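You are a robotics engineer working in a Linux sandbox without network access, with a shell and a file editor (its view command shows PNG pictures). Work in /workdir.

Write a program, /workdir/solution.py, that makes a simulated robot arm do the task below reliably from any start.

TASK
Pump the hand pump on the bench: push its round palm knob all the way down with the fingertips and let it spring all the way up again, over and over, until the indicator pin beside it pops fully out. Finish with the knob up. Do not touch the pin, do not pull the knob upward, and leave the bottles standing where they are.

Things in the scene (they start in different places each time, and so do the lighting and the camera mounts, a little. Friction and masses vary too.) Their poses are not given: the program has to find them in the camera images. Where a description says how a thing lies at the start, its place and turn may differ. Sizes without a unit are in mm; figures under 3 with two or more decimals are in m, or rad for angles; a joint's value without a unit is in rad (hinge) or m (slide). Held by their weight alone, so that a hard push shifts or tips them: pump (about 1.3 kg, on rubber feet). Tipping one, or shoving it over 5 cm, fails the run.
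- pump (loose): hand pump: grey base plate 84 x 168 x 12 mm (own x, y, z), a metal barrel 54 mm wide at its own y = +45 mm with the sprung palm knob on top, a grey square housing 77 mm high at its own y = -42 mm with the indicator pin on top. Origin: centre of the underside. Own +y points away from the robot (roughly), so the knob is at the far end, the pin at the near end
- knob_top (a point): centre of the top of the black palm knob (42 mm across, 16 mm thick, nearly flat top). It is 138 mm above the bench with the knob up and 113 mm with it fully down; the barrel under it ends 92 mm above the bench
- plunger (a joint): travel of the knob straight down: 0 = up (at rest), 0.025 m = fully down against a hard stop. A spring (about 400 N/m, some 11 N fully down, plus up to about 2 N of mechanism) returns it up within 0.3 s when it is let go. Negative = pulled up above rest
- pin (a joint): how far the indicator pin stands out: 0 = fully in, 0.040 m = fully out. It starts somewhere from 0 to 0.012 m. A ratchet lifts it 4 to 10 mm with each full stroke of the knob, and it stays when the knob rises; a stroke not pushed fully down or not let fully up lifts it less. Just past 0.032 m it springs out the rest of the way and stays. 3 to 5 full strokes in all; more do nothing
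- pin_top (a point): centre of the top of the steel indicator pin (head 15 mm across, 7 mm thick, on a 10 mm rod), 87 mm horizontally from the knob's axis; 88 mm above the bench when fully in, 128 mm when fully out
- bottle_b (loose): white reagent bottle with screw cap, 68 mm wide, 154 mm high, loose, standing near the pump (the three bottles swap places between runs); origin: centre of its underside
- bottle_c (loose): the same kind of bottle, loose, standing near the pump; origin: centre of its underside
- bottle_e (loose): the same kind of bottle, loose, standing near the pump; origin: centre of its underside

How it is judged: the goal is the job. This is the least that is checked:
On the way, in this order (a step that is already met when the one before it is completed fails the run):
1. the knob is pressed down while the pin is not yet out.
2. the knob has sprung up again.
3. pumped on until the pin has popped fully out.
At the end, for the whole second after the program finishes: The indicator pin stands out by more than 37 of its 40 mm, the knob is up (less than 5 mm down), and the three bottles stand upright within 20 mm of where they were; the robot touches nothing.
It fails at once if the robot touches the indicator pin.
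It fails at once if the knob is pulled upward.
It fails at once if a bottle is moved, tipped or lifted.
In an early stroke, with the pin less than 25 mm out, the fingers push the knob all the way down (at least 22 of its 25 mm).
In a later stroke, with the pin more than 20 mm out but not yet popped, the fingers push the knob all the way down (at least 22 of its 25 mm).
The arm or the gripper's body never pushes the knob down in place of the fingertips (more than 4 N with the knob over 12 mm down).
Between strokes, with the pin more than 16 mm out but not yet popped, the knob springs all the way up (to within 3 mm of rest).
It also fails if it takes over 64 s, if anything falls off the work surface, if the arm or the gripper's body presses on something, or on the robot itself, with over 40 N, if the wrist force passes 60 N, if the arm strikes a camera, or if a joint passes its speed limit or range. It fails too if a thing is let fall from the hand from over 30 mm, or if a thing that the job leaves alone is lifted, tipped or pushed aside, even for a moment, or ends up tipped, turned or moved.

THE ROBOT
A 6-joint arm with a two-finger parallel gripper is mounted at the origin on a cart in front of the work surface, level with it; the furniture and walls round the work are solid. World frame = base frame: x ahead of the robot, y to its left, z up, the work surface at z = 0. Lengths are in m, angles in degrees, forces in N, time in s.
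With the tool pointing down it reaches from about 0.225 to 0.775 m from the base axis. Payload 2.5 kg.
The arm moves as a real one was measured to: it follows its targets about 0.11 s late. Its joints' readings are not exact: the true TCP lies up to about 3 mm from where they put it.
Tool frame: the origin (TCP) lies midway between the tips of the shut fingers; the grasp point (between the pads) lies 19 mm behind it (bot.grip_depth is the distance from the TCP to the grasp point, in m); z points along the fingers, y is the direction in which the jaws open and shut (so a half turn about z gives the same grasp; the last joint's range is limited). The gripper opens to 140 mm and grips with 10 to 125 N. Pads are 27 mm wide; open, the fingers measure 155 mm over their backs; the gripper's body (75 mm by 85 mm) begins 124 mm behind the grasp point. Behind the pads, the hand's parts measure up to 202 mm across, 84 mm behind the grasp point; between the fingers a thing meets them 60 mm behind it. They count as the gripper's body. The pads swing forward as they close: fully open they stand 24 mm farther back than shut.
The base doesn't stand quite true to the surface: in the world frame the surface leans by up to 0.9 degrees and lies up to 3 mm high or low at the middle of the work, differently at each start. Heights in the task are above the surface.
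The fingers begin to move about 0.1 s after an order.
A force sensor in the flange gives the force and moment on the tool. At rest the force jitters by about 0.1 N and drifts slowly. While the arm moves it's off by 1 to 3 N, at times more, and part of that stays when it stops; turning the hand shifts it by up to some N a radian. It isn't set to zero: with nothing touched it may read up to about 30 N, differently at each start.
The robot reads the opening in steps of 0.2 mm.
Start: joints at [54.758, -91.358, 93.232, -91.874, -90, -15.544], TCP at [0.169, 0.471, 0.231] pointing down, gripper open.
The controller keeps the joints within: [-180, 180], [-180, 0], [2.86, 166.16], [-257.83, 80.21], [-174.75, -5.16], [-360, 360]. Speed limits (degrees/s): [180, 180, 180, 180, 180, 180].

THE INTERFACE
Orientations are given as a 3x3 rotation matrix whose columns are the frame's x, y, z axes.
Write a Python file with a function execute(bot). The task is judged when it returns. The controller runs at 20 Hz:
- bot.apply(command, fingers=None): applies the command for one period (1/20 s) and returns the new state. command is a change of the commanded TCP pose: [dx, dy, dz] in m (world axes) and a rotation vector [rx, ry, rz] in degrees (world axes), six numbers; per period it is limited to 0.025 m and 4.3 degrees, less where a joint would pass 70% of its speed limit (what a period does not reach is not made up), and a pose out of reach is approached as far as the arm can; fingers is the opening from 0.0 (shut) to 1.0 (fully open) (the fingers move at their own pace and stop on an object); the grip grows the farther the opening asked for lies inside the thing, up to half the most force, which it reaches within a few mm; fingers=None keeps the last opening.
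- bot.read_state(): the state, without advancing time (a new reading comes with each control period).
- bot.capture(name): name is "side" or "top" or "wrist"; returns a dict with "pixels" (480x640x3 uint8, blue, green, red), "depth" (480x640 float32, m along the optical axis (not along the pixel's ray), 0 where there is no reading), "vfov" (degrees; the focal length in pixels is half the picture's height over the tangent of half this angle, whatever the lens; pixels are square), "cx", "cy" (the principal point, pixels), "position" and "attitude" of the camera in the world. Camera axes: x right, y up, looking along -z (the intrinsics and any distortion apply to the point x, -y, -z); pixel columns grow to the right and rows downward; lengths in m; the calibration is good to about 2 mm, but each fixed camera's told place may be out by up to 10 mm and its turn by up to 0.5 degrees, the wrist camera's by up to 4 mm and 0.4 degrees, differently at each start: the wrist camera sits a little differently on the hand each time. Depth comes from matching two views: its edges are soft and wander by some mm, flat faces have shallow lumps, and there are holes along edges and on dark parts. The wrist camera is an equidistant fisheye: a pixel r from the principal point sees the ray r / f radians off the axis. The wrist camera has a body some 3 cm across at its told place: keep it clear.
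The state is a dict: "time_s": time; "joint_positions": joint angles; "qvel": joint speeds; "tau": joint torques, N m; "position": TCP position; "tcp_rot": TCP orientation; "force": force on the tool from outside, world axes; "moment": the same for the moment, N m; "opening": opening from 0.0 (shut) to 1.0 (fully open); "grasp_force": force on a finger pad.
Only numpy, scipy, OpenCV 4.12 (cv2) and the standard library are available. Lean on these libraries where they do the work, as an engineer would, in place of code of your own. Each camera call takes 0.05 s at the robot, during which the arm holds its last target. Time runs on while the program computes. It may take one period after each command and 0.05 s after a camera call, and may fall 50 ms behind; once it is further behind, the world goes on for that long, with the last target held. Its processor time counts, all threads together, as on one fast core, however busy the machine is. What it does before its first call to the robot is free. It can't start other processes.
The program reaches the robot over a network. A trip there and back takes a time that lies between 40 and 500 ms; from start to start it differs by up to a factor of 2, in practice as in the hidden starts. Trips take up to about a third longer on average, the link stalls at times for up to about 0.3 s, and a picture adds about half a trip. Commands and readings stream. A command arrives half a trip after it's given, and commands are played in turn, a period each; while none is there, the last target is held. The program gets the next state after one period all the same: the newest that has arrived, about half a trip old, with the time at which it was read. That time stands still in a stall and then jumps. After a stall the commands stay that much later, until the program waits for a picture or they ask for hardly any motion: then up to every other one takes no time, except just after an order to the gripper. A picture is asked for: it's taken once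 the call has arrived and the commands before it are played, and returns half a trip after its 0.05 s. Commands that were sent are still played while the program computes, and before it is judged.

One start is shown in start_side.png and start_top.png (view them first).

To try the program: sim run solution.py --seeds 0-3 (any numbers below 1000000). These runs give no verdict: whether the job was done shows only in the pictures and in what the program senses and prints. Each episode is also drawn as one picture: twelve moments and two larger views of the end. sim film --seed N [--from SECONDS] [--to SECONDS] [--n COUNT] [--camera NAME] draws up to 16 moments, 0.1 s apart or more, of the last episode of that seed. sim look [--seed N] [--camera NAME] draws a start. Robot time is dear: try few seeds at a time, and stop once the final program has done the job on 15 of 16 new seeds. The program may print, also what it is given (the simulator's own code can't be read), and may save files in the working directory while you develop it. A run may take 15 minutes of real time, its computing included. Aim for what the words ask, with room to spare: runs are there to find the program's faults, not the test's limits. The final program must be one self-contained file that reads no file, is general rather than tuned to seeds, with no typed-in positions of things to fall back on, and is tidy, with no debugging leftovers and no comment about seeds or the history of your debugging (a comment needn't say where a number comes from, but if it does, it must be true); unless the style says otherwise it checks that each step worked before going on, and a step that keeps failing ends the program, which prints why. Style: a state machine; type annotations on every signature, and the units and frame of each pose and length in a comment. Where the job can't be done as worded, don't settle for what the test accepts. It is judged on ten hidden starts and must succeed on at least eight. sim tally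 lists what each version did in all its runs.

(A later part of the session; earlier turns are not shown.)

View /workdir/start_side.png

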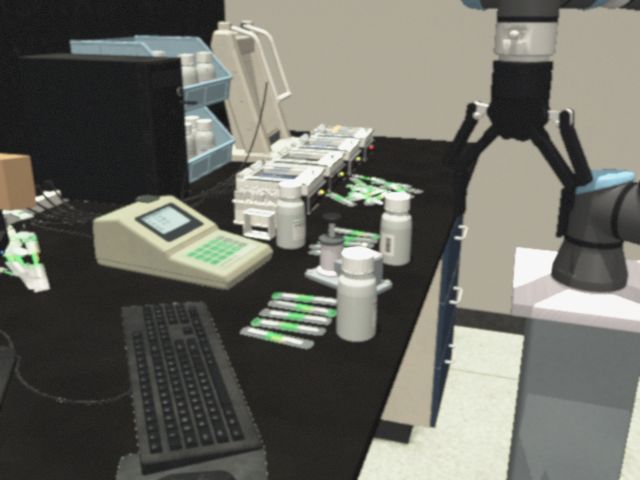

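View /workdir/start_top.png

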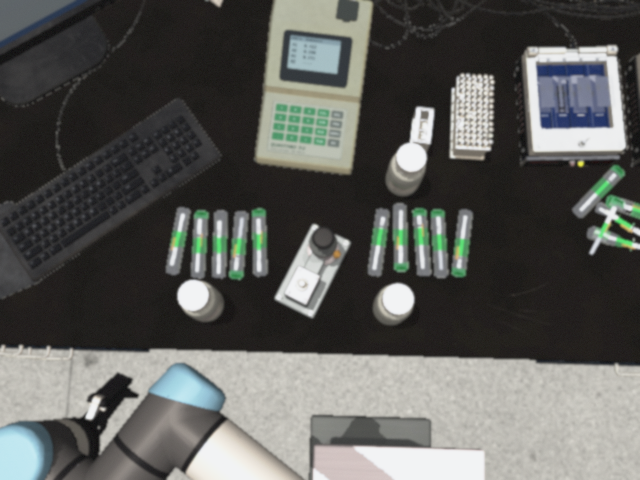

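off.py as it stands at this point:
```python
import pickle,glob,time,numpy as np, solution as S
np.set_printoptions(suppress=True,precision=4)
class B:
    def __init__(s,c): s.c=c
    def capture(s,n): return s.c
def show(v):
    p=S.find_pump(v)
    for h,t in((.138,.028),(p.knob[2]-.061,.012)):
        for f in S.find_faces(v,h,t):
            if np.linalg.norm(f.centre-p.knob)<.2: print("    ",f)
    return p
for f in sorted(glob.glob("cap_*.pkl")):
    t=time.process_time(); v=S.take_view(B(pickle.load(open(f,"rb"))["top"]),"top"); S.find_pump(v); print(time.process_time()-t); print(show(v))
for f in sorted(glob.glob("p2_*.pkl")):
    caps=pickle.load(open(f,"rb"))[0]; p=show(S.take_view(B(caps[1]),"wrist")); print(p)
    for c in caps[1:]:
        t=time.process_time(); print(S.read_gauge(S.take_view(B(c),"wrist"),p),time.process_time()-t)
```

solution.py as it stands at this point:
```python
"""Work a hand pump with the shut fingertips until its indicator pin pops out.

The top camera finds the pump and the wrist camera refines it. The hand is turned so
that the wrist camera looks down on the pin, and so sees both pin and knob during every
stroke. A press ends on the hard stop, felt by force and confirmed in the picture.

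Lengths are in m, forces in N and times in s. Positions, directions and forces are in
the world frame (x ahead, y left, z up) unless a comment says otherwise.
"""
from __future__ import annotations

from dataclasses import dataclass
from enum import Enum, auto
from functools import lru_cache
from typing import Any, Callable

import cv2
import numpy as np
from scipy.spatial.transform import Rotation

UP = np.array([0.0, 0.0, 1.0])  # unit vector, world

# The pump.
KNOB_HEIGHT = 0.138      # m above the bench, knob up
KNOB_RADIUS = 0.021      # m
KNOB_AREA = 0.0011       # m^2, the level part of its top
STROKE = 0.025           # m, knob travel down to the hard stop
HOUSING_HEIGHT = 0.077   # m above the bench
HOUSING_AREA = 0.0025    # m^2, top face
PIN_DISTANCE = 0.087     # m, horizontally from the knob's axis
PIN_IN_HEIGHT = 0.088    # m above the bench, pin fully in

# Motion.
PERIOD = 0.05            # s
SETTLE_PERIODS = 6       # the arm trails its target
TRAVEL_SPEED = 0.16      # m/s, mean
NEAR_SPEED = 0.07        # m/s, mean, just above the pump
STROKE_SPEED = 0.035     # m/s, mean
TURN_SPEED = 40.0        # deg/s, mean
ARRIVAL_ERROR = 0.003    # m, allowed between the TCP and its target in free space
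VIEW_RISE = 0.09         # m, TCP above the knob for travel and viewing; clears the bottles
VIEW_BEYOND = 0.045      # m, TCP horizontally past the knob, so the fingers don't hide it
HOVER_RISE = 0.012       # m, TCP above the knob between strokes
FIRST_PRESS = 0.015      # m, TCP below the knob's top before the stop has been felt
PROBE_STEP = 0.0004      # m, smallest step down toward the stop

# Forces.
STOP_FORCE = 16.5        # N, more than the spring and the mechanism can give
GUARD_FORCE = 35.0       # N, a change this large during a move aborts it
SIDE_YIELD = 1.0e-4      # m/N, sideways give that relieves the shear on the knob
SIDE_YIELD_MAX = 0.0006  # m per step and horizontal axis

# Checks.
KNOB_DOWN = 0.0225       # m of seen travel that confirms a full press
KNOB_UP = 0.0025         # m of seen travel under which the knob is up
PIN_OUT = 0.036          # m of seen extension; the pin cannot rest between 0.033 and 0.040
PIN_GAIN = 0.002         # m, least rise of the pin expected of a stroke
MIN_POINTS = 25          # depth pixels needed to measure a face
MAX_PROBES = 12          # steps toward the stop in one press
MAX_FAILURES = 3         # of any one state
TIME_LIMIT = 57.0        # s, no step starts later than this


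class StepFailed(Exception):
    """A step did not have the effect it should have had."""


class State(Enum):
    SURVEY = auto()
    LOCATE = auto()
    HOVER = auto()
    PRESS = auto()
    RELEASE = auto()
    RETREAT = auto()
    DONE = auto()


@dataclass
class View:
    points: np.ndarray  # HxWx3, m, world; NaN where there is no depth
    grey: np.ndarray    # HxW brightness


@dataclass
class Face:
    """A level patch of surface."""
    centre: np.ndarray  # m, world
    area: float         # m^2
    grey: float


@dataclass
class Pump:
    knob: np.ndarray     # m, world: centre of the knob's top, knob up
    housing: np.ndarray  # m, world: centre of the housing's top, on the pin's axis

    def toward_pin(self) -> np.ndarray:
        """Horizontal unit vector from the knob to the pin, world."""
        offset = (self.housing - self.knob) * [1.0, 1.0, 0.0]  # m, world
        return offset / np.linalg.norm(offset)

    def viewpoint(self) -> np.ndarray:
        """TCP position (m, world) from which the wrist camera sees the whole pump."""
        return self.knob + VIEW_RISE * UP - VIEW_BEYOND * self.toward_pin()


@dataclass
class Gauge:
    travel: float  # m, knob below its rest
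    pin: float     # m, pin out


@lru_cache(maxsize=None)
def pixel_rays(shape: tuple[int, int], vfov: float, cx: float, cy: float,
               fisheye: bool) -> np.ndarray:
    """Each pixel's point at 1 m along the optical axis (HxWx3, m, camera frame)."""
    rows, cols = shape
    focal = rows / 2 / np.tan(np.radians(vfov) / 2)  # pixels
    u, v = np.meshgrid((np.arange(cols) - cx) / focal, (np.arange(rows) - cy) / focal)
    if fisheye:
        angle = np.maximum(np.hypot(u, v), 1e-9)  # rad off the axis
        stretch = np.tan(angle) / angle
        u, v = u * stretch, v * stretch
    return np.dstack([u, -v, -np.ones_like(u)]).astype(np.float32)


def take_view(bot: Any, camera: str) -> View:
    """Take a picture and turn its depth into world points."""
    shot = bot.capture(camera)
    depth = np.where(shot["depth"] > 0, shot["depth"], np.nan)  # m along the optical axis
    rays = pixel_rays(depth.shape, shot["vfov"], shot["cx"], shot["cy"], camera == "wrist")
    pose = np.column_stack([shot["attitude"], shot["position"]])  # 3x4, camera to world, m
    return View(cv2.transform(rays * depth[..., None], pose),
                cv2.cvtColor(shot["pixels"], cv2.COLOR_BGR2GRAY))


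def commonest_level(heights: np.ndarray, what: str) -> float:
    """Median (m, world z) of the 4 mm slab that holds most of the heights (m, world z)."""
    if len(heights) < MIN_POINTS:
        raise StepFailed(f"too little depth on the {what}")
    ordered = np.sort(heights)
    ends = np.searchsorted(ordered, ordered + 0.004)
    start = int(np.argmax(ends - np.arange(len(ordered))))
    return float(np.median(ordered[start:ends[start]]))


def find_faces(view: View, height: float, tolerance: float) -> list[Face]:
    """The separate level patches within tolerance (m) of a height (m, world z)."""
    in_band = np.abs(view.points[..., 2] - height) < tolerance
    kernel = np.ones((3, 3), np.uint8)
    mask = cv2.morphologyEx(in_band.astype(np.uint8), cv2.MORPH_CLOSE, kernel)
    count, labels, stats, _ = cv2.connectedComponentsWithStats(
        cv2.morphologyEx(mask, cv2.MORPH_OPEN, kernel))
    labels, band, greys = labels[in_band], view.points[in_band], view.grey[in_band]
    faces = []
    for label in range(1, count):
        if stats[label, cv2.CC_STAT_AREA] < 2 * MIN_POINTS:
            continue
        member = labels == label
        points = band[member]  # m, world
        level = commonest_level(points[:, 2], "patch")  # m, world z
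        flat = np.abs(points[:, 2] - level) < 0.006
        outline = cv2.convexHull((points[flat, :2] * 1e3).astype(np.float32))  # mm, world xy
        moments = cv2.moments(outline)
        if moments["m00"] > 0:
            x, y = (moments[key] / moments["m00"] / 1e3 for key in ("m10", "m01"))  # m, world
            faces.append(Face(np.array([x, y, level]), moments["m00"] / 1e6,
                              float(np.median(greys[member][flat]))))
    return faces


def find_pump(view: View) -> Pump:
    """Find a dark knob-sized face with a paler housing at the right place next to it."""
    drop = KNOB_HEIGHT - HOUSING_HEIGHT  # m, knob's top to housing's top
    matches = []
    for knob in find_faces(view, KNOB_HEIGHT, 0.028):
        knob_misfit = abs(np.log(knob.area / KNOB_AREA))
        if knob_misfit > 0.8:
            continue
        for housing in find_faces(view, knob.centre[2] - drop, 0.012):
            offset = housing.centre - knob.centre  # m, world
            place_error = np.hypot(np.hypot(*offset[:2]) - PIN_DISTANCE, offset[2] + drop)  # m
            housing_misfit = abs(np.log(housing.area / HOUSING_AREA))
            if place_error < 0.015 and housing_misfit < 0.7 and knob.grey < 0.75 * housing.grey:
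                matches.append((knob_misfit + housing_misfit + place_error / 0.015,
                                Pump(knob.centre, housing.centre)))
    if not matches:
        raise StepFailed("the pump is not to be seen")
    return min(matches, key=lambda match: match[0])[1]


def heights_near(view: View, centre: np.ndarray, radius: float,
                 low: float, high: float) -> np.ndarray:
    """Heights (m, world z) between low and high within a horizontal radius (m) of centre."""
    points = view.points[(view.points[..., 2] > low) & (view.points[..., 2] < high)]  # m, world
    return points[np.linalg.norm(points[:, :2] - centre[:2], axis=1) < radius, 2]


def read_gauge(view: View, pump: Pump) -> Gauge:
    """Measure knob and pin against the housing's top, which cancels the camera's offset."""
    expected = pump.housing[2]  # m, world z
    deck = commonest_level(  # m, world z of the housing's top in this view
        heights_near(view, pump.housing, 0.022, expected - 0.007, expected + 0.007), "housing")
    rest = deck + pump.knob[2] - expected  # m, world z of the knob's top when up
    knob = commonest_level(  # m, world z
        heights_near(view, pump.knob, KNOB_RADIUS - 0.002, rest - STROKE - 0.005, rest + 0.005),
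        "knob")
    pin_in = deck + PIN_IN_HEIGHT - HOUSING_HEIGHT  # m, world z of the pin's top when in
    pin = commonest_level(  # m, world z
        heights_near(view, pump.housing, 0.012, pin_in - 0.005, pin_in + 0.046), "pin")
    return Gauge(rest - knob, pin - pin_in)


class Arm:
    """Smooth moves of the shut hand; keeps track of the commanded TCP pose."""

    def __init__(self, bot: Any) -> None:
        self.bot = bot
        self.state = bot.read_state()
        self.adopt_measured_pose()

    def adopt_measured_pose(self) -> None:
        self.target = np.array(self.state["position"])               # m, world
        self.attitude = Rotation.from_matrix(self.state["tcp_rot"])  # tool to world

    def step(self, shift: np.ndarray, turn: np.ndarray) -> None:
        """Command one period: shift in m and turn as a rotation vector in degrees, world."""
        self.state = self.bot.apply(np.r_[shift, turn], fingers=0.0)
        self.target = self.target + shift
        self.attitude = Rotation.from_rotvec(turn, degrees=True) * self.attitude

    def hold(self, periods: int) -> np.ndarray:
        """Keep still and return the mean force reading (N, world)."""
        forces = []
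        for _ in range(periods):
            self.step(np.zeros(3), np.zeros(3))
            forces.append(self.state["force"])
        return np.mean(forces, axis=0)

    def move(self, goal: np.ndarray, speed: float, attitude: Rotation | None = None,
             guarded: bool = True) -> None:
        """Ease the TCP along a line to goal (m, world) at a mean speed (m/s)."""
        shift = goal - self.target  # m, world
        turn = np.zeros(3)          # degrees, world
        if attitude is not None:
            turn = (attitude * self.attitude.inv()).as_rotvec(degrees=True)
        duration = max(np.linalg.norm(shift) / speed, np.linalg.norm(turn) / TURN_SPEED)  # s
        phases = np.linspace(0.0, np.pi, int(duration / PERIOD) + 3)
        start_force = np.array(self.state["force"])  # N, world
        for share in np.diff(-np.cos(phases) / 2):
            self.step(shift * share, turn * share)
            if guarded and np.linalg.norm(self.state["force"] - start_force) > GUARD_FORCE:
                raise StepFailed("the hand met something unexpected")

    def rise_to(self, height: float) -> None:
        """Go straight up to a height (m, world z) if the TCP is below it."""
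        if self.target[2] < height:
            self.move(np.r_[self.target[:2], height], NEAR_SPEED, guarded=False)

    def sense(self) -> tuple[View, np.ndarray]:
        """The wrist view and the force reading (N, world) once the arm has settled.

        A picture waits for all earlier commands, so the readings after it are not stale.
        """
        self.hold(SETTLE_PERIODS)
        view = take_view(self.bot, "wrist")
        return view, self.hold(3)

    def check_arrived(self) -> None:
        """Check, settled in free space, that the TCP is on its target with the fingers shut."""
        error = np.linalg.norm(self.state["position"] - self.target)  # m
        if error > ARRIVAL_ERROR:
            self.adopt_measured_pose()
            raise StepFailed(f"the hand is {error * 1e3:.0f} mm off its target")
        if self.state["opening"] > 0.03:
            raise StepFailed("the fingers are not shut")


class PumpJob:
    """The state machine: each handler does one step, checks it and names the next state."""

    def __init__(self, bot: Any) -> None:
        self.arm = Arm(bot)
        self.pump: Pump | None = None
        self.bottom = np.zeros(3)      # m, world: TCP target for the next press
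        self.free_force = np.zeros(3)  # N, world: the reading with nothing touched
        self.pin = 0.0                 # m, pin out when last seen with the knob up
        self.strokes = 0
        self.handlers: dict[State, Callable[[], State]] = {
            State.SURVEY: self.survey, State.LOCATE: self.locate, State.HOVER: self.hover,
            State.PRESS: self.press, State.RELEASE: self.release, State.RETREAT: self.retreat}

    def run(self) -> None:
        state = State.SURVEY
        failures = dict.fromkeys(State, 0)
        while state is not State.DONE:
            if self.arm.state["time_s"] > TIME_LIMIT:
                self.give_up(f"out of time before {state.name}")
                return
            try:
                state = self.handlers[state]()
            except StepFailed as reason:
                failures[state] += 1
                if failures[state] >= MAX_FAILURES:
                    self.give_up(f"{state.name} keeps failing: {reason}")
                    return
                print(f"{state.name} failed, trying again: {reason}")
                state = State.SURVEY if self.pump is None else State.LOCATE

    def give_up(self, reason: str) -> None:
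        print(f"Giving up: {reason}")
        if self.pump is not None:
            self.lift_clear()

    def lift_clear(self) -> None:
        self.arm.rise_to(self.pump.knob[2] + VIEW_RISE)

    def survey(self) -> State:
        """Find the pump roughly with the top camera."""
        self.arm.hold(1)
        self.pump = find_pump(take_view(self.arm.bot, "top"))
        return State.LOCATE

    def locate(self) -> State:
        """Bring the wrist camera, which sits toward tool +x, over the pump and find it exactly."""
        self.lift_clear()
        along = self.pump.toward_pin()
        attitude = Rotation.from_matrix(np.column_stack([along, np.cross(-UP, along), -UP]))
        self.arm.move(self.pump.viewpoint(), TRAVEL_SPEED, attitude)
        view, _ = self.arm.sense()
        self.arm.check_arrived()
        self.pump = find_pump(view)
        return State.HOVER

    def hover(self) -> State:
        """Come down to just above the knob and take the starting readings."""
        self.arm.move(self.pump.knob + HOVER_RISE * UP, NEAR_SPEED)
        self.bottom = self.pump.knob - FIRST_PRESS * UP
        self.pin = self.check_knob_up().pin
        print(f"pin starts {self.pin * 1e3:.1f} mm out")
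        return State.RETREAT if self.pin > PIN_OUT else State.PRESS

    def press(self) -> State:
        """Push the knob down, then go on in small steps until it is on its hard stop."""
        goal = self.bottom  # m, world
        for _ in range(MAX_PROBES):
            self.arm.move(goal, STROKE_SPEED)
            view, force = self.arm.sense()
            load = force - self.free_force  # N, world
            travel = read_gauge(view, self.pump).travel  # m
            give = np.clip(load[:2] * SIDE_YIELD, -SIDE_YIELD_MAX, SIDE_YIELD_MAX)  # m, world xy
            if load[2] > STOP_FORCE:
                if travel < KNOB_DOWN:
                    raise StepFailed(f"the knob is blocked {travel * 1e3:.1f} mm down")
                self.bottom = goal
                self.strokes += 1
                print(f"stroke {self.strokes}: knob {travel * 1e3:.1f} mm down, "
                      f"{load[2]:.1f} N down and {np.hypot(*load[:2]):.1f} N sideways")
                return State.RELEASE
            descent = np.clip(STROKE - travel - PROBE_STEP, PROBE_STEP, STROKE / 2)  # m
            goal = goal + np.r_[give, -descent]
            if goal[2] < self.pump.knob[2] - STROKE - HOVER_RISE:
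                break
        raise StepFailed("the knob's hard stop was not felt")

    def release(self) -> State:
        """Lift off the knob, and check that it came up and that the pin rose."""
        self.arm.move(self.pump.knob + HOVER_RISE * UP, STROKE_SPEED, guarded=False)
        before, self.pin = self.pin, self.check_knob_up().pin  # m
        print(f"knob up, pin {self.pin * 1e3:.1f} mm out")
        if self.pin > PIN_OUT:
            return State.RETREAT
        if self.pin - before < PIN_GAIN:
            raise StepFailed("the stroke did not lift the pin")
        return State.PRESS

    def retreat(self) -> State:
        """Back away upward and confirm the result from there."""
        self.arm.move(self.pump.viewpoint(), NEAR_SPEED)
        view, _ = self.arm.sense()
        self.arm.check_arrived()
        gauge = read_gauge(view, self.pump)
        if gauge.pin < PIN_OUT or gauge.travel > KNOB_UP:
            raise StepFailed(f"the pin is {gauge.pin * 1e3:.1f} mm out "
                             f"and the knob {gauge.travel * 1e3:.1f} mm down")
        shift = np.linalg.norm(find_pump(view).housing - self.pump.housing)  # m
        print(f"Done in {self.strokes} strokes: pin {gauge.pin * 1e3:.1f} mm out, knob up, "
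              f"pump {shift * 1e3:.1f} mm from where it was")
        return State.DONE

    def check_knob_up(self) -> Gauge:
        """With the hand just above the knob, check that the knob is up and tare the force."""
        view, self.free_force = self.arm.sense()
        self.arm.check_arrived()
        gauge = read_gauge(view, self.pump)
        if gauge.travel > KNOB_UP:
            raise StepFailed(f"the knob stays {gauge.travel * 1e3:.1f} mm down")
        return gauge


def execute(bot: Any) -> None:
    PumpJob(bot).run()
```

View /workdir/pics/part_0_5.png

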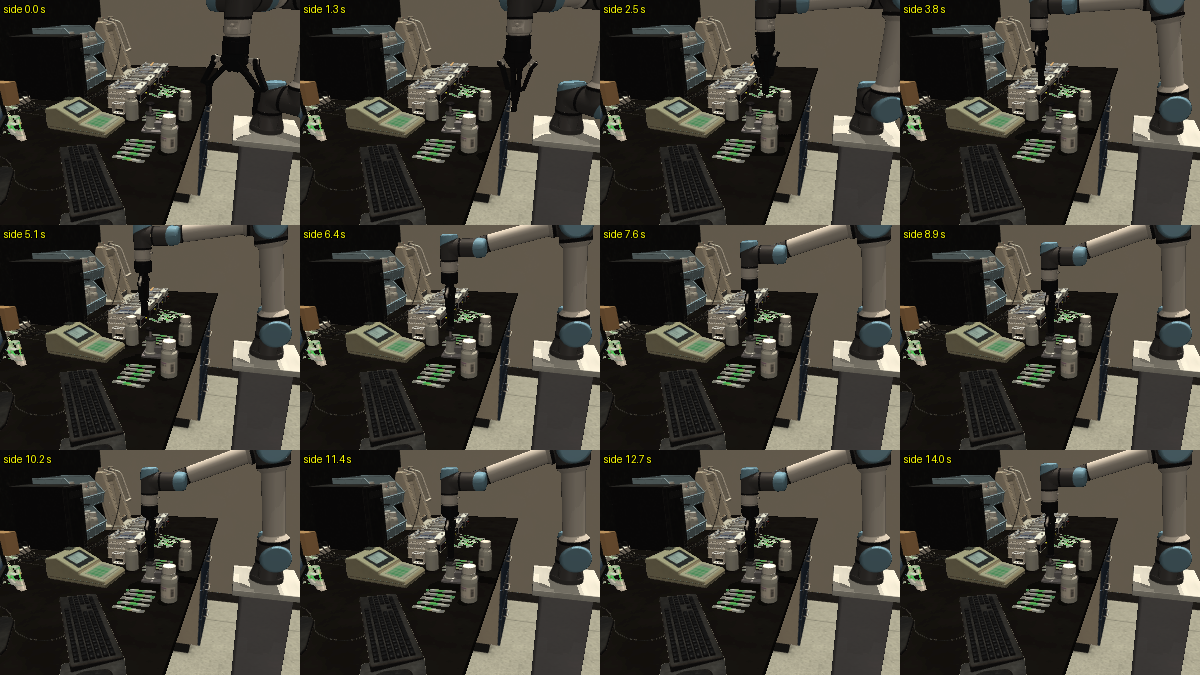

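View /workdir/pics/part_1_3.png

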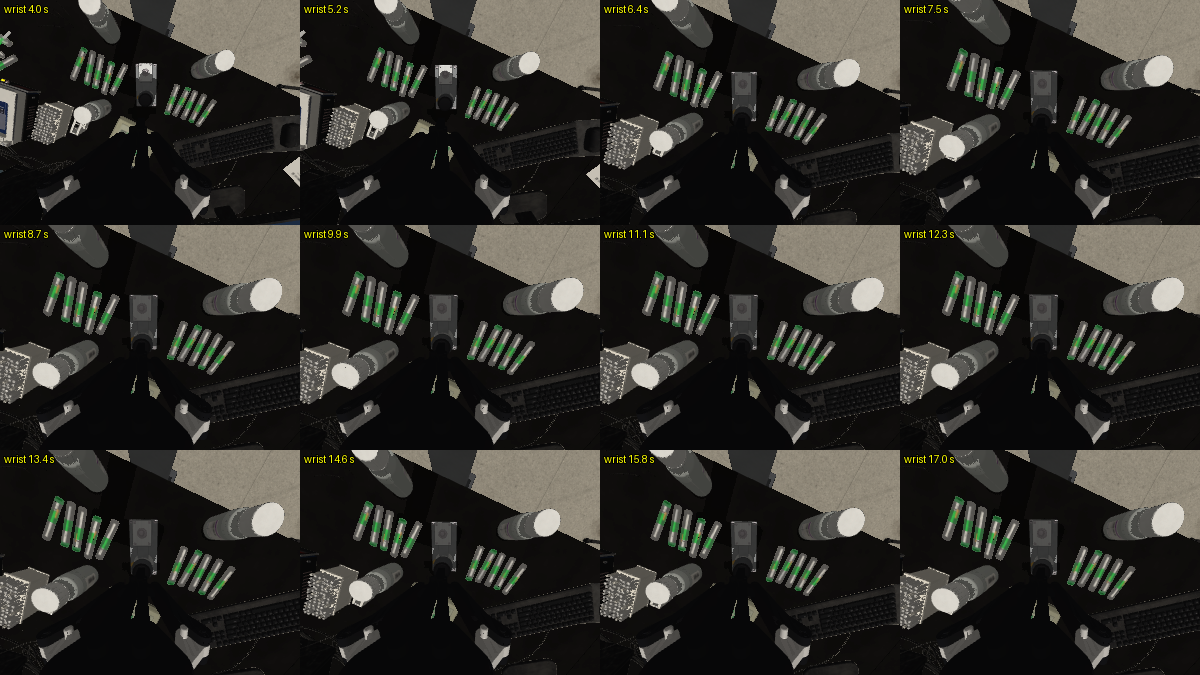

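```bash
cd /workdir; python3 - <<'E'
s=open("solution.py").read()
old=s[s.index("            if place_error < 0.015 and"):s.index("    if not matches:")]
s=s.replace(old,'''            if place_error < 0.015 and housing_misfit < 0.7:
                misfit = knob_misfit + housing_misfit + place_error / 0.015 + knob.grey / 128
                matches.append((misfit, Pump(knob.centre, housing.centre)))
''')
s=s.replace("Find a dark knob-sized face with a paler housing at the right place next to it.","Find a knob-sized face, the darker the better, with a housing in its place next to it.")
open("solution.py","w").write(s)
E
python3 off.py | grep Pump; sim run solution.py --seeds 100-107 | grep -v "knob up, pin"
```

```text
Pump(knob=array([0.5587, 0.1649, 0.1412]), housing=array([0.4799, 0.1326, 0.0792]))
Pump(knob=array([0.5086, 0.1436, 0.143 ]), housing=array([0.4228, 0.157 , 0.0854]))
Pump(knob=array([0.4856, 0.1904, 0.1398]), housing=array([0.4034, 0.2008, 0.0799]))
Pump(knob=array([0.5605, 0.1498, 0.1333]), housing=array([0.4718, 0.1575, 0.0727]))
Pump(knob=array([0.487 , 0.1904, 0.1422]), housing=array([0.4013, 0.1997, 0.0821]))
Pump(knob=array([0.5709, 0.1344, 0.138 ]), housing=array([0.4836, 0.1423, 0.0787]))
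seed 100: ran (28.87 s, 0.6 s of it while the program computed)
  peaks (forces smoothed over 0.04 s; joint_speed as a share of its limit): {'wrist_N': 20.89, 'joint_speed': 0.43}
  printed:
    SURVEY failed, trying again: too little depth on the patch
    pin starts 4.7 mm out
    stroke 1: knob 25.1 mm down, 19.0 N down and 2.5 N sideways
    stroke 2: knob 25.1 mm down, 21.1 N down and 5.4 N sideways
    stroke 3: knob 25.2 mm down, 20.6 N down and 4.6 N sideways
    stroke 4: knob 25.1 mm down, 21.2 N down and 5.1 N sideways
    Done in 4 strokes: pin 39.0 mm out, knob up, pump 0.4 mm from where it was
seed 101: ran (28.54 s, 0.18 s of it while the program computed)
  peaks (forces smoothed over 0.04 s; joint_speed as a share of its limit): {'wrist_N': 18.94, 'joint_speed': 0.43}
  printed:
    pin starts 3.1 mm out
    stroke 1: knob 25.2 mm down, 17.9 N down and 2.3 N sideways
    stroke 2: knob 25.2 mm down, 19.5 N down and 4.5 N sideways
    stroke 3: knob 25.2 mm down, 18.1 N down and 3.2 N sideways
    stroke 4: knob 25.3 mm down, 18.9 N down and 3.3 N sideways
    Done in 4 strokes: pin 38.8 mm out, knob up, pump 0.7 mm from where it was
seed 102: ran (29.14 s, 0.63 s of it while the program computed)
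  peaks (forces smoothed over 0.04 s; joint_speed as a share of its limit): {'wrist_N': 17.73, 'joint_speed': 0.39}
  printed:
    pin starts 5.8 mm out
    stroke 1: knob 25.1 mm down, 16.7 N down and 2.0 N sideways
    stroke 2: knob 25.1 mm down, 18.0 N down and 3.4 N sideways
    stroke 3: knob 25.2 mm down, 17.6 N down and 2.8 N sideways
    stroke 4: knob 25.2 mm down, 17.9 N down and 2.8 N sideways
    Done in 4 strokes: pin 38.6 mm out, knob up, pump 0.4 mm from where it was
seed 103: ran (25.59 s, 0.26 s of it while the program computed)
  peaks (forces smoothed over 0.04 s; joint_speed as a share of its limit): {'wrist_N': 19.34, 'joint_speed': 0.41}
  printed:
    pin starts 9.8 mm out
    stroke 1: knob 25.1 mm down, 18.5 N down and 2.3 N sideways
    stroke 2: knob 25.0 mm down, 19.5 N down and 2.6 N sideways
    stroke 3: knob 25.1 mm down, 18.7 N down and 3.4 N sideways
    Done in 3 strokes: pin 39.0 mm out, knob up, pump 0.1 mm from where it was
seed 104: ran (29.28 s)
  peaks (forces smoothed over 0.04 s; joint_speed as a share of its limit): {'wrist_N': 21.58, 'joint_speed': 0.45}
  printed:
    LOCATE failed, trying again: too little depth on the patch
    pin starts 1.9 mm out
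    stroke 1: knob 24.9 mm down, 19.2 N down and 2.7 N sideways
    stroke 2: knob 25.0 mm down, 21.1 N down and 5.1 N sideways
    stroke 3: knob 25.0 mm down, 21.7 N down and 3.6 N sideways
    stroke 4: knob 25.0 mm down, 21.5 N down and 4.7 N sideways
    Done in 4 strokes: pin 38.8 mm out, knob up, pump 0.4 mm from where it was
seed 105: ran (31.52 s, 0.7 s of it while the program computed)
  peaks (forces smoothed over 0.04 s; joint_speed as a share of its limit): {'wrist_N': 18.32, 'joint_speed': 0.39}
  printed:
    pin starts 4.8 mm out
    stroke 1: knob 25.2 mm down, 16.6 N down and 1.8 N sideways
    stroke 2: knob 25.2 mm down, 18.3 N down and 3.8 N sideways
    stroke 3: knob 25.3 mm down, 18.4 N down and 3.8 N sideways
    stroke 4: knob 25.2 mm down, 18.4 N down and 3.6 N sideways
    Done in 4 strokes: pin 39.0 mm out, knob up, pump 0.3 mm from where it was
seed 106: ran (29.84 s, 0.07 s of it while the program computed)
  peaks (forces smoothed over 0.04 s; joint_speed as a share of its limit): {'wrist_N': 20.66, 'joint_speed': 0.48}
  printed:
    pin starts 3.4 mm out
    stroke 1: knob 25.5 mm down, 18.7 N down and 2.2 N sideways
    stroke 2: knob 25.6 mm down, 21.3 N down and 3.3 N sideways
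    stroke 3: knob 25.5 mm down, 20.2 N down and 4.0 N sideways
    stroke 4: knob 25.5 mm down, 20.7 N down and 3.7 N sideways
    Done in 4 strokes: pin 39.0 mm out, knob up, pump 0.9 mm from where it was
seed 107: ran (28.65 s, 0.09 s of it while the program computed)
  peaks (forces smoothed over 0.04 s; joint_speed as a share of its limit): {'wrist_N': 19.34, 'joint_speed': 0.4}
  printed:
    pin starts 2.3 mm out
    stroke 1: knob 25.2 mm down, 17.3 N down and 2.0 N sideways
    stroke 2: knob 25.1 mm down, 18.4 N down and 4.2 N sideways
    stroke 3: knob 25.1 mm down, 19.3 N down and 3.1 N sideways
    stroke 4: knob 25.1 mm down, 18.9 N down and 3.6 N sideways
    Done in 4 strokes: pin 38.9 mm out, knob up, pump 0.4 mm from where it was
seed 100 drawn, picture: /workdir/pics/film_18_100.png
seed 101 drawn, picture: /workdir/pics/film_18_101.png
seed 102 drawn, picture: /workdir/pics/film_18_102.png
seed 103 drawn, picture: /workdir/pics/film_18_103.png
seed 104 drawn, picture: /workdir/pics/film_18_104.png
seed 105 drawn, picture: /workdir/pics/film_18_105.png
seed 106 drawn, picture: /workdir/pics/film_18_106.png
seed 107 drawn, picture: /workdir/pics/film_18_107.png
8 run
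```

```bash
cd /workdir; python3 - <<'E'
s=open("solution.py").read()
s=s.replace('''    count, labels, stats, _ = cv2.connectedComponentsWithStats(
        cv2.morphologyEx(mask, cv2.MORPH_OPEN, kernel))
''','''    _, labels = cv2.connectedComponents(cv2.morphologyEx(mask, cv2.MORPH_OPEN, kernel))
''')
s=s.replace('''    for label in range(1, count):
        if stats[label, cv2.CC_STAT_AREA] < 2 * MIN_POINTS:
            continue
''','''    for label in np.flatnonzero(np.bincount(labels)[1:] >= 2 * MIN_POINTS) + 1:
''')
open("solution.py","w").write(s)
E
python3 off.py | grep Pump; python3 -c "
import solution as S,numpy as np
print(S.find_faces(S.View(np.full((48,64,3),np.nan,np.float32),np.zeros((48,64),np.uint8)),.1,.01))"
sim run solution.py --seeds 200-207 > r1.txt; grep -v "knob up, pin" r1.txt
```

```text
Pump(knob=array([0.5587, 0.1649, 0.1412]), housing=array([0.4799, 0.1326, 0.0792]))
Pump(knob=array([0.5086, 0.1436, 0.143 ]), housing=array([0.4228, 0.157 , 0.0854]))
Pump(knob=array([0.4856, 0.1904, 0.1398]), housing=array([0.4034, 0.2008, 0.0799]))
Pump(knob=array([0.5605, 0.1498, 0.1333]), housing=array([0.4718, 0.1575, 0.0727]))
Pump(knob=array([0.487 , 0.1904, 0.1422]), housing=array([0.4013, 0.1997, 0.0821]))
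Pump(knob=array([0.5709, 0.1344, 0.138 ]), housing=array([0.4836, 0.1423, 0.0787]))
[]
seed 200: ran (28.43 s, 0.07 s of it while the program computed)
  peaks (forces smoothed over 0.04 s; joint_speed as a share of its limit): {'wrist_N': 20.02, 'joint_speed': 0.46}
  printed:
    pin starts 4.0 mm out
    stroke 1: knob 25.5 mm down, 19.3 N down and 2.2 N sideways
    stroke 2: knob 25.6 mm down, 20.5 N down and 3.3 N sideways
    stroke 3: knob 25.5 mm down, 20.4 N down and 4.1 N sideways
    stroke 4: knob 25.6 mm down, 19.9 N down and 4.3 N sideways
    Done in 4 strokes: pin 39.0 mm out, knob up, pump 0.7 mm from where it was
seed 201: ran (28.77 s, 0.13 s of it while the program computed)
  peaks (forces smoothed over 0.04 s; joint_speed as a share of its limit): {'wrist_N': 17.44, 'joint_speed': 0.44}
  printed:
    pin starts 1.3 mm out
    stroke 1: knob 25.1 mm down, 16.9 N down and 2.1 N sideways
    stroke 2: knob 25.1 mm down, 17.4 N down and 4.3 N sideways
    stroke 3: knob 25.1 mm down, 17.4 N down and 3.3 N sideways
    stroke 4: knob 25.1 mm down, 18.0 N down and 3.6 N sideways
    Done in 4 strokes: pin 38.8 mm out, knob up, pump 0.3 mm from where it was
seed 202: ran (28.45 s)
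  peaks (forces smoothed over 0.04 s; joint_speed as a share of its limit): {'wrist_N': 18.45, 'joint_speed': 0.48}
  printed:
    pin starts 4.3 mm out
    stroke 1: knob 25.2 mm down, 16.8 N down and 2.5 N sideways
    stroke 2: knob 25.2 mm down, 19.2 N down and 3.4 N sideways
    stroke 3: knob 25.3 mm down, 18.1 N down and 2.9 N sideways
    stroke 4: knob 25.3 mm down, 18.8 N down and 2.8 N sideways
    Done in 4 strokes: pin 39.1 mm out, knob up, pump 0.6 mm from where it was
seed 203: ran (32.12 s)
  peaks (forces smoothed over 0.04 s; joint_speed as a share of its limit): {'wrist_N': 20.54, 'joint_speed': 0.41}
  printed:
    pin starts -0.9 mm out
    stroke 1: knob 25.3 mm down, 19.3 N down and 2.1 N sideways
    stroke 2: knob 25.3 mm down, 20.9 N down and 3.1 N sideways
    stroke 3: knob 25.3 mm down, 20.5 N down and 2.7 N sideways
    stroke 4: knob 25.3 mm down, 20.2 N down and 2.8 N sideways
    stroke 5: knob 25.3 mm down, 21.5 N down and 3.0 N sideways
    Done in 5 strokes: pin 38.8 mm out, knob up, pump 0.4 mm from where it was
seed 204: ran (31.34 s)
  peaks (forces smoothed over 0.04 s; joint_speed as a share of its limit): {'wrist_N': 20.35, 'joint_speed': 0.45}
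  printed:
    pin starts 0.9 mm out
    stroke 1: knob 25.3 mm down, 19.2 N down and 2.2 N sideways
    stroke 2: knob 25.4 mm down, 20.6 N down and 4.0 N sideways
    stroke 3: knob 25.4 mm down, 20.8 N down and 2.7 N sideways
    stroke 4: knob 25.4 mm down, 19.8 N down and 4.1 N sideways
    Done in 4 strokes: pin 39.0 mm out, knob up, pump 0.4 mm from where it was
seed 205: ran (29.77 s, 0.07 s of it while the program computed)
  peaks (forces smoothed over 0.04 s; joint_speed as a share of its limit): {'wrist_N': 18.88, 'joint_speed': 0.49}
  printed:
    pin starts 1.7 mm out
    stroke 1: knob 25.2 mm down, 16.5 N down and 2.2 N sideways
    stroke 2: knob 25.2 mm down, 19.0 N down and 3.1 N sideways
    stroke 3: knob 25.2 mm down, 18.9 N down and 3.5 N sideways
    stroke 4: knob 25.3 mm down, 18.7 N down and 3.7 N sideways
    Done in 4 strokes: pin 39.1 mm out, knob up, pump 0.3 mm from where it was
seed 206: ran (30.57 s)
  peaks (forces smoothed over 0.04 s; joint_speed as a share of its limit): {'wrist_N': 20.28, 'joint_speed': 0.44}
  printed:
    pin starts 4.0 mm out
    stroke 1: knob 25.6 mm down, 19.1 N down and 2.4 N sideways
    stroke 2: knob 25.6 mm down, 21.6 N down and 3.5 N sideways
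    stroke 3: knob 25.6 mm down, 20.7 N down and 3.9 N sideways
    stroke 4: knob 25.6 mm down, 19.8 N down and 3.9 N sideways
    Done in 4 strokes: pin 39.0 mm out, knob up, pump 0.4 mm from where it was
seed 207: ran (29.12 s, 0.07 s of it while the program computed)
  peaks (forces smoothed over 0.04 s; joint_speed as a share of its limit): {'wrist_N': 21.31, 'joint_speed': 0.46}
  printed:
    pin starts 0.0 mm out
    stroke 1: knob 25.4 mm down, 19.3 N down and 2.6 N sideways
    stroke 2: knob 25.5 mm down, 20.9 N down and 4.3 N sideways
    stroke 3: knob 25.4 mm down, 20.9 N down and 4.7 N sideways
    stroke 4: knob 25.3 mm down, 20.7 N down and 4.4 N sideways
    Done in 4 strokes: pin 39.1 mm out, knob up, pump 0.4 mm from where it was
seed 200 drawn, picture: /workdir/pics/film_26_200.png
seed 201 drawn, picture: /workdir/pics/film_26_201.png
seed 202 drawn, picture: /workdir/pics/film_26_202.png
seed 203 drawn, picture: /workdir/pics/film_26_203.png
seed 204 drawn, picture: /workdir/pics/film_26_204.png
seed 205 drawn, picture: /workdir/pics/film_26_205.png
seed 206 drawn, picture: /workdir/pics/film_26_206.png
seed 207 drawn, picture: /workdir/pics/film_26_207.png
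8 run
```

```bash
cd /workdir; sim run solution.py --seeds 208-215 > r2.txt; grep -v "drawn" r2.txt; grep "knob up, pin" r1.txt | awk '{printf $4" "}'; sim tally
python3 - <<'E'
import cv2,glob,numpy as np
fs=sorted(glob.glob("pics/film_*_2[01][0-9].png"),key=lambda f:f[-7:])
t=[]
for f in fs:
    im=cv2.imread(f); a=im[60:190,120:220]; b=im[510:640,1020:1120]
    pair=cv2.resize(np.hstack([a,b]),(480,312)); w=cv2.resize(im[690:1000,60:540],(480,200))
    x=np.vstack([cv2.convertScaleAbs(pair,alpha=1.4),w]); cv2.putText(x,f[-7:-4],(5,20),0,.7,(0,255,255),2); t.append(x)
cv2.imwrite("a.png",np.vstack([np.hstack(t[i:i+4]) for i in range(0,16,4)]))
E
```

View /workdir/a.png

```text
seed 208: ran (29.31 s, 0.06 s of it while the program computed)
  peaks (forces smoothed over 0.04 s; joint_speed as a share of its limit): {'wrist_N': 18.88, 'joint_speed': 0.48}
  printed:
    pin starts 1.4 mm out
    stroke 1: knob 25.1 mm down, 18.1 N down and 2.7 N sideways
    knob up, pin 9.3 mm out
    stroke 2: knob 25.1 mm down, 19.1 N down and 4.2 N sideways
    knob up, pin 17.4 mm out
    stroke 3: knob 25.1 mm down, 19.5 N down and 4.7 N sideways
    knob up, pin 25.4 mm out
    stroke 4: knob 25.1 mm down, 18.5 N down and 4.6 N sideways
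    knob up, pin 39.0 mm out
    Done in 4 strokes: pin 38.9 mm out, knob up, pump 0.2 mm from where it was
seed 209: ran (30.35 s, 0.06 s of it while the program computed)
  peaks (forces smoothed over 0.04 s; joint_speed as a share of its limit): {'wrist_N': 20.77, 'joint_speed': 0.43}
  printed:
    pin starts 0.2 mm out
    stroke 1: knob 25.4 mm down, 20.2 N down and 2.1 N sideways
    knob up, pin 9.5 mm out
    stroke 2: knob 25.3 mm down, 20.0 N down and 5.2 N sideways
    knob up, pin 17.3 mm out
    stroke 3: knob 25.4 mm down, 20.7 N down and 5.0 N sideways
    knob up, pin 25.4 mm out
    stroke 4: knob 25.4 mm down, 19.9 N down and 5.0 N sideways
    knob up, pin 39.2 mm out
    Done in 4 strokes: pin 39.1 mm out, knob up, pump 0.4 mm from where it was
seed 210: ran (30.67 s)
  peaks (forces smoothed over 0.04 s; joint_speed as a share of its limit): {'wrist_N': 21.67, 'joint_speed': 0.48}
  printed:
    pin starts 3.3 mm out
    stroke 1: knob 25.5 mm down, 20.2 N down and 2.4 N sideways
    knob up, pin 9.2 mm out
    stroke 2: knob 25.5 mm down, 21.8 N down and 4.3 N sideways
    knob up, pin 17.3 mm out
    stroke 3: knob 25.4 mm down, 22.4 N down and 3.9 N sideways
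    knob up, pin 25.3 mm out
    stroke 4: knob 25.5 mm down, 21.9 N down and 3.3 N sideways
    knob up, pin 38.9 mm out
    Done in 4 strokes: pin 39.1 mm out, knob up, pump 0.6 mm from where it was
seed 211: ran (24.43 s, 0.05 s of it while the program computed)
  peaks (forces smoothed over 0.04 s; joint_speed as a share of its limit): {'wrist_N': 20.72, 'joint_speed': 0.44}
  printed:
    pin starts 10.8 mm out
    stroke 1: knob 25.0 mm down, 18.4 N down and 2.8 N sideways
    knob up, pin 17.5 mm out
    stroke 2: knob 25.1 mm down, 21.9 N down and 4.7 N sideways
    knob up, pin 25.3 mm out
    stroke 3: knob 25.1 mm down, 20.8 N down and 4.9 N sideways
    knob up, pin 39.1 mm out
    Done in 3 strokes: pin 39.0 mm out, knob up, pump 0.3 mm from where it was
seed 212: ran (26.6 s, 0.23 s of it while the program computed)
  peaks (forces smoothed over 0.04 s; joint_speed as a share of its limit): {'wrist_N': 19.3, 'joint_speed': 0.41}
  printed:
    pin starts 8.3 mm out
    stroke 1: knob 25.5 mm down, 18.1 N down and 2.1 N sideways
    knob up, pin 17.3 mm out
    stroke 2: knob 25.4 mm down, 20.1 N down and 2.8 N sideways
    knob up, pin 25.1 mm out
    stroke 3: knob 25.5 mm down, 19.5 N down and 3.2 N sideways
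    knob up, pin 39.0 mm out
    Done in 3 strokes: pin 38.7 mm out, knob up, pump 0.3 mm from where it was
seed 213: ran (29.23 s)
  peaks (forces smoothed over 0.04 s; joint_speed as a share of its limit): {'wrist_N': 19.36, 'joint_speed': 0.49}
  printed:
    pin starts 2.2 mm out
    stroke 1: knob 25.1 mm down, 18.7 N down and 2.1 N sideways
    knob up, pin 9.3 mm out
    stroke 2: knob 25.2 mm down, 20.1 N down and 4.2 N sideways
    knob up, pin 17.1 mm out
    stroke 3: knob 25.2 mm down, 20.0 N down and 2.7 N sideways
    knob up, pin 25.2 mm out
    stroke 4: knob 25.2 mm down, 18.9 N down and 4.2 N sideways
    knob up, pin 38.8 mm out
    Done in 4 strokes: pin 39.0 mm out, knob up, pump 0.3 mm from where it was
seed 214: ran (30.35 s)
  peaks (forces smoothed over 0.04 s; joint_speed as a share of its limit): {'wrist_N': 18.22, 'joint_speed': 0.44}
  printed:
    pin starts 2.7 mm out
    stroke 1: knob 25.2 mm down, 17.6 N down and 1.9 N sideways
    knob up, pin 9.4 mm out
    stroke 2: knob 25.3 mm down, 18.3 N down and 3.0 N sideways
    knob up, pin 17.4 mm out
    stroke 3: knob 25.2 mm down, 18.4 N down and 3.6 N sideways
    knob up, pin 25.4 mm out
    stroke 4: knob 25.2 mm down, 19.1 N down and 2.9 N sideways
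    knob up, pin 39.0 mm out
    Done in 4 strokes: pin 38.8 mm out, knob up, pump 0.5 mm from where it was
seed 215: ran (31.76 s)
  peaks (forces smoothed over 0.04 s; joint_speed as a share of its limit): {'wrist_N': 20.52, 'joint_speed': 0.47}
  printed:
    pin starts -1.0 mm out
    stroke 1: knob 24.9 mm down, 19.0 N down and 2.1 N sideways
    knob up, pin 5.4 mm out
    stroke 2: knob 24.9 mm down, 19.9 N down and 5.3 N sideways
    knob up, pin 13.4 mm out
    stroke 3: knob 24.9 mm down, 20.2 N down and 4.5 N sideways
    knob up, pin 21.5 mm out
    stroke 4: knob 24.9 mm down, 20.0 N down and 4.1 N sideways
    knob up, pin 29.4 mm out
    stroke 5: knob 24.9 mm down, 19.7 N down and 4.4 N sideways
    knob up, pin 39.1 mm out
    Done in 5 strokes: pin 39.3 mm out, knob up, pump 0.2 mm from where it was
8 run
13.2 21.3 29.2 38.9 9.4 17.4 25.3 38.9 13.4 21.5 29.4 39.1 5.4 13.3 21.3 29.5 38.8 9.3 17.3 25.4 39.0 9.4 17.3 25.4 39.2 13.4 21.5 29.3 39.0 9.2 17.3 25.2 39.1 version 1, probe.py: 4 runs, on seeds 0-3; peak wrist force 0 N, highest fall 0 mm, largest shift of a thing to be left alone 0 mm
version 2, probe2.py: 2 runs, on seeds 0-1; peak wrist force 30 N, highest fall 0 mm, largest shift of a thing to be left alone 0 mm
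version 3, solution.py: 4 runs, on seeds 2-5; peak wrist force 22 N, highest fall 0 mm, largest shift of a thing to be left alone 0 mm
version 4, solution.py: 8 runs, on seeds 100-107; peak wrist force 22 N, highest fall 0 mm, largest shift of a thing to be left alone 0 mm
version 5, solution.py as it stands: 16 runs, on seeds 200-215; peak wrist force 22 N, highest fall 0 mm, largest shift of a thing to be left alone 0 mm
```

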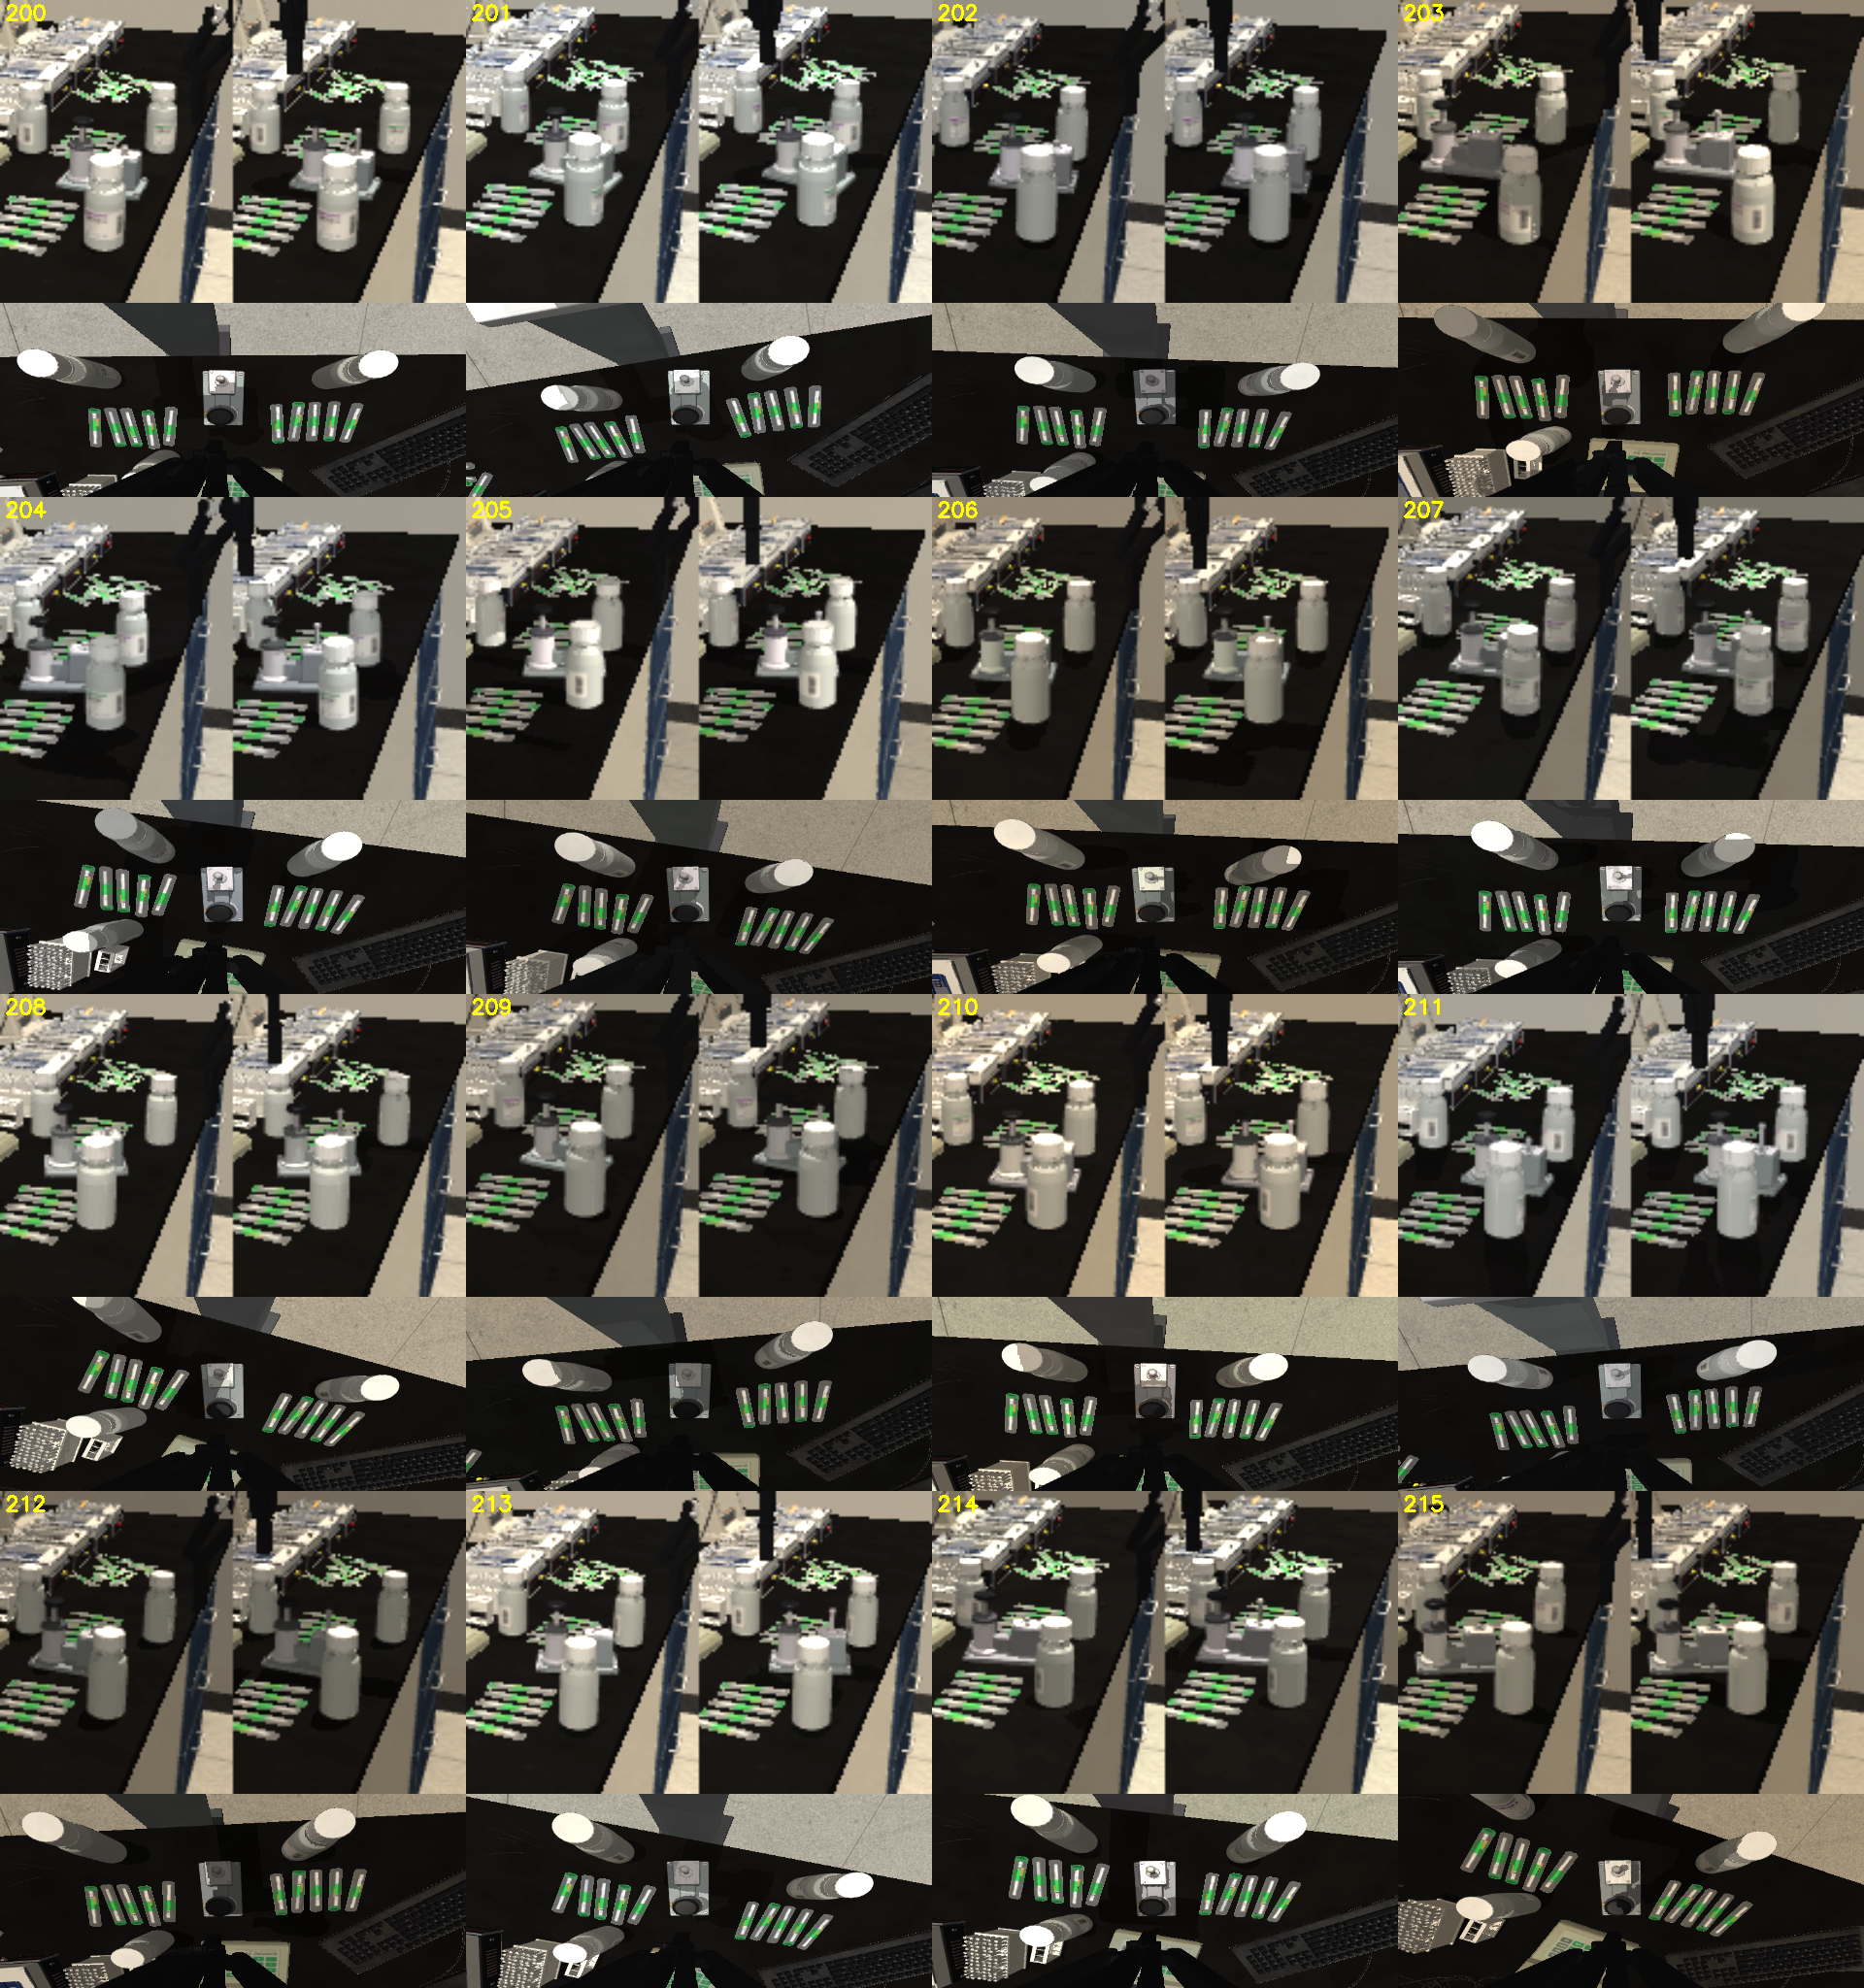

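```bash
cd /workdir; rm -rf probe.py probe2.py v.py v2.py off.py *.pkl a.png b.png r1.txt r2.txt __pycache__; ls; sim tally | tail -1
```

```text
pics
solution.py
start_side.png
start_top.png
version 5, solution.py as it stands: 16 runs, on seeds 200-215; peak wrist force 22 N, highest fall 0 mm, largest shift of a thing to be left alone 0 mm
```

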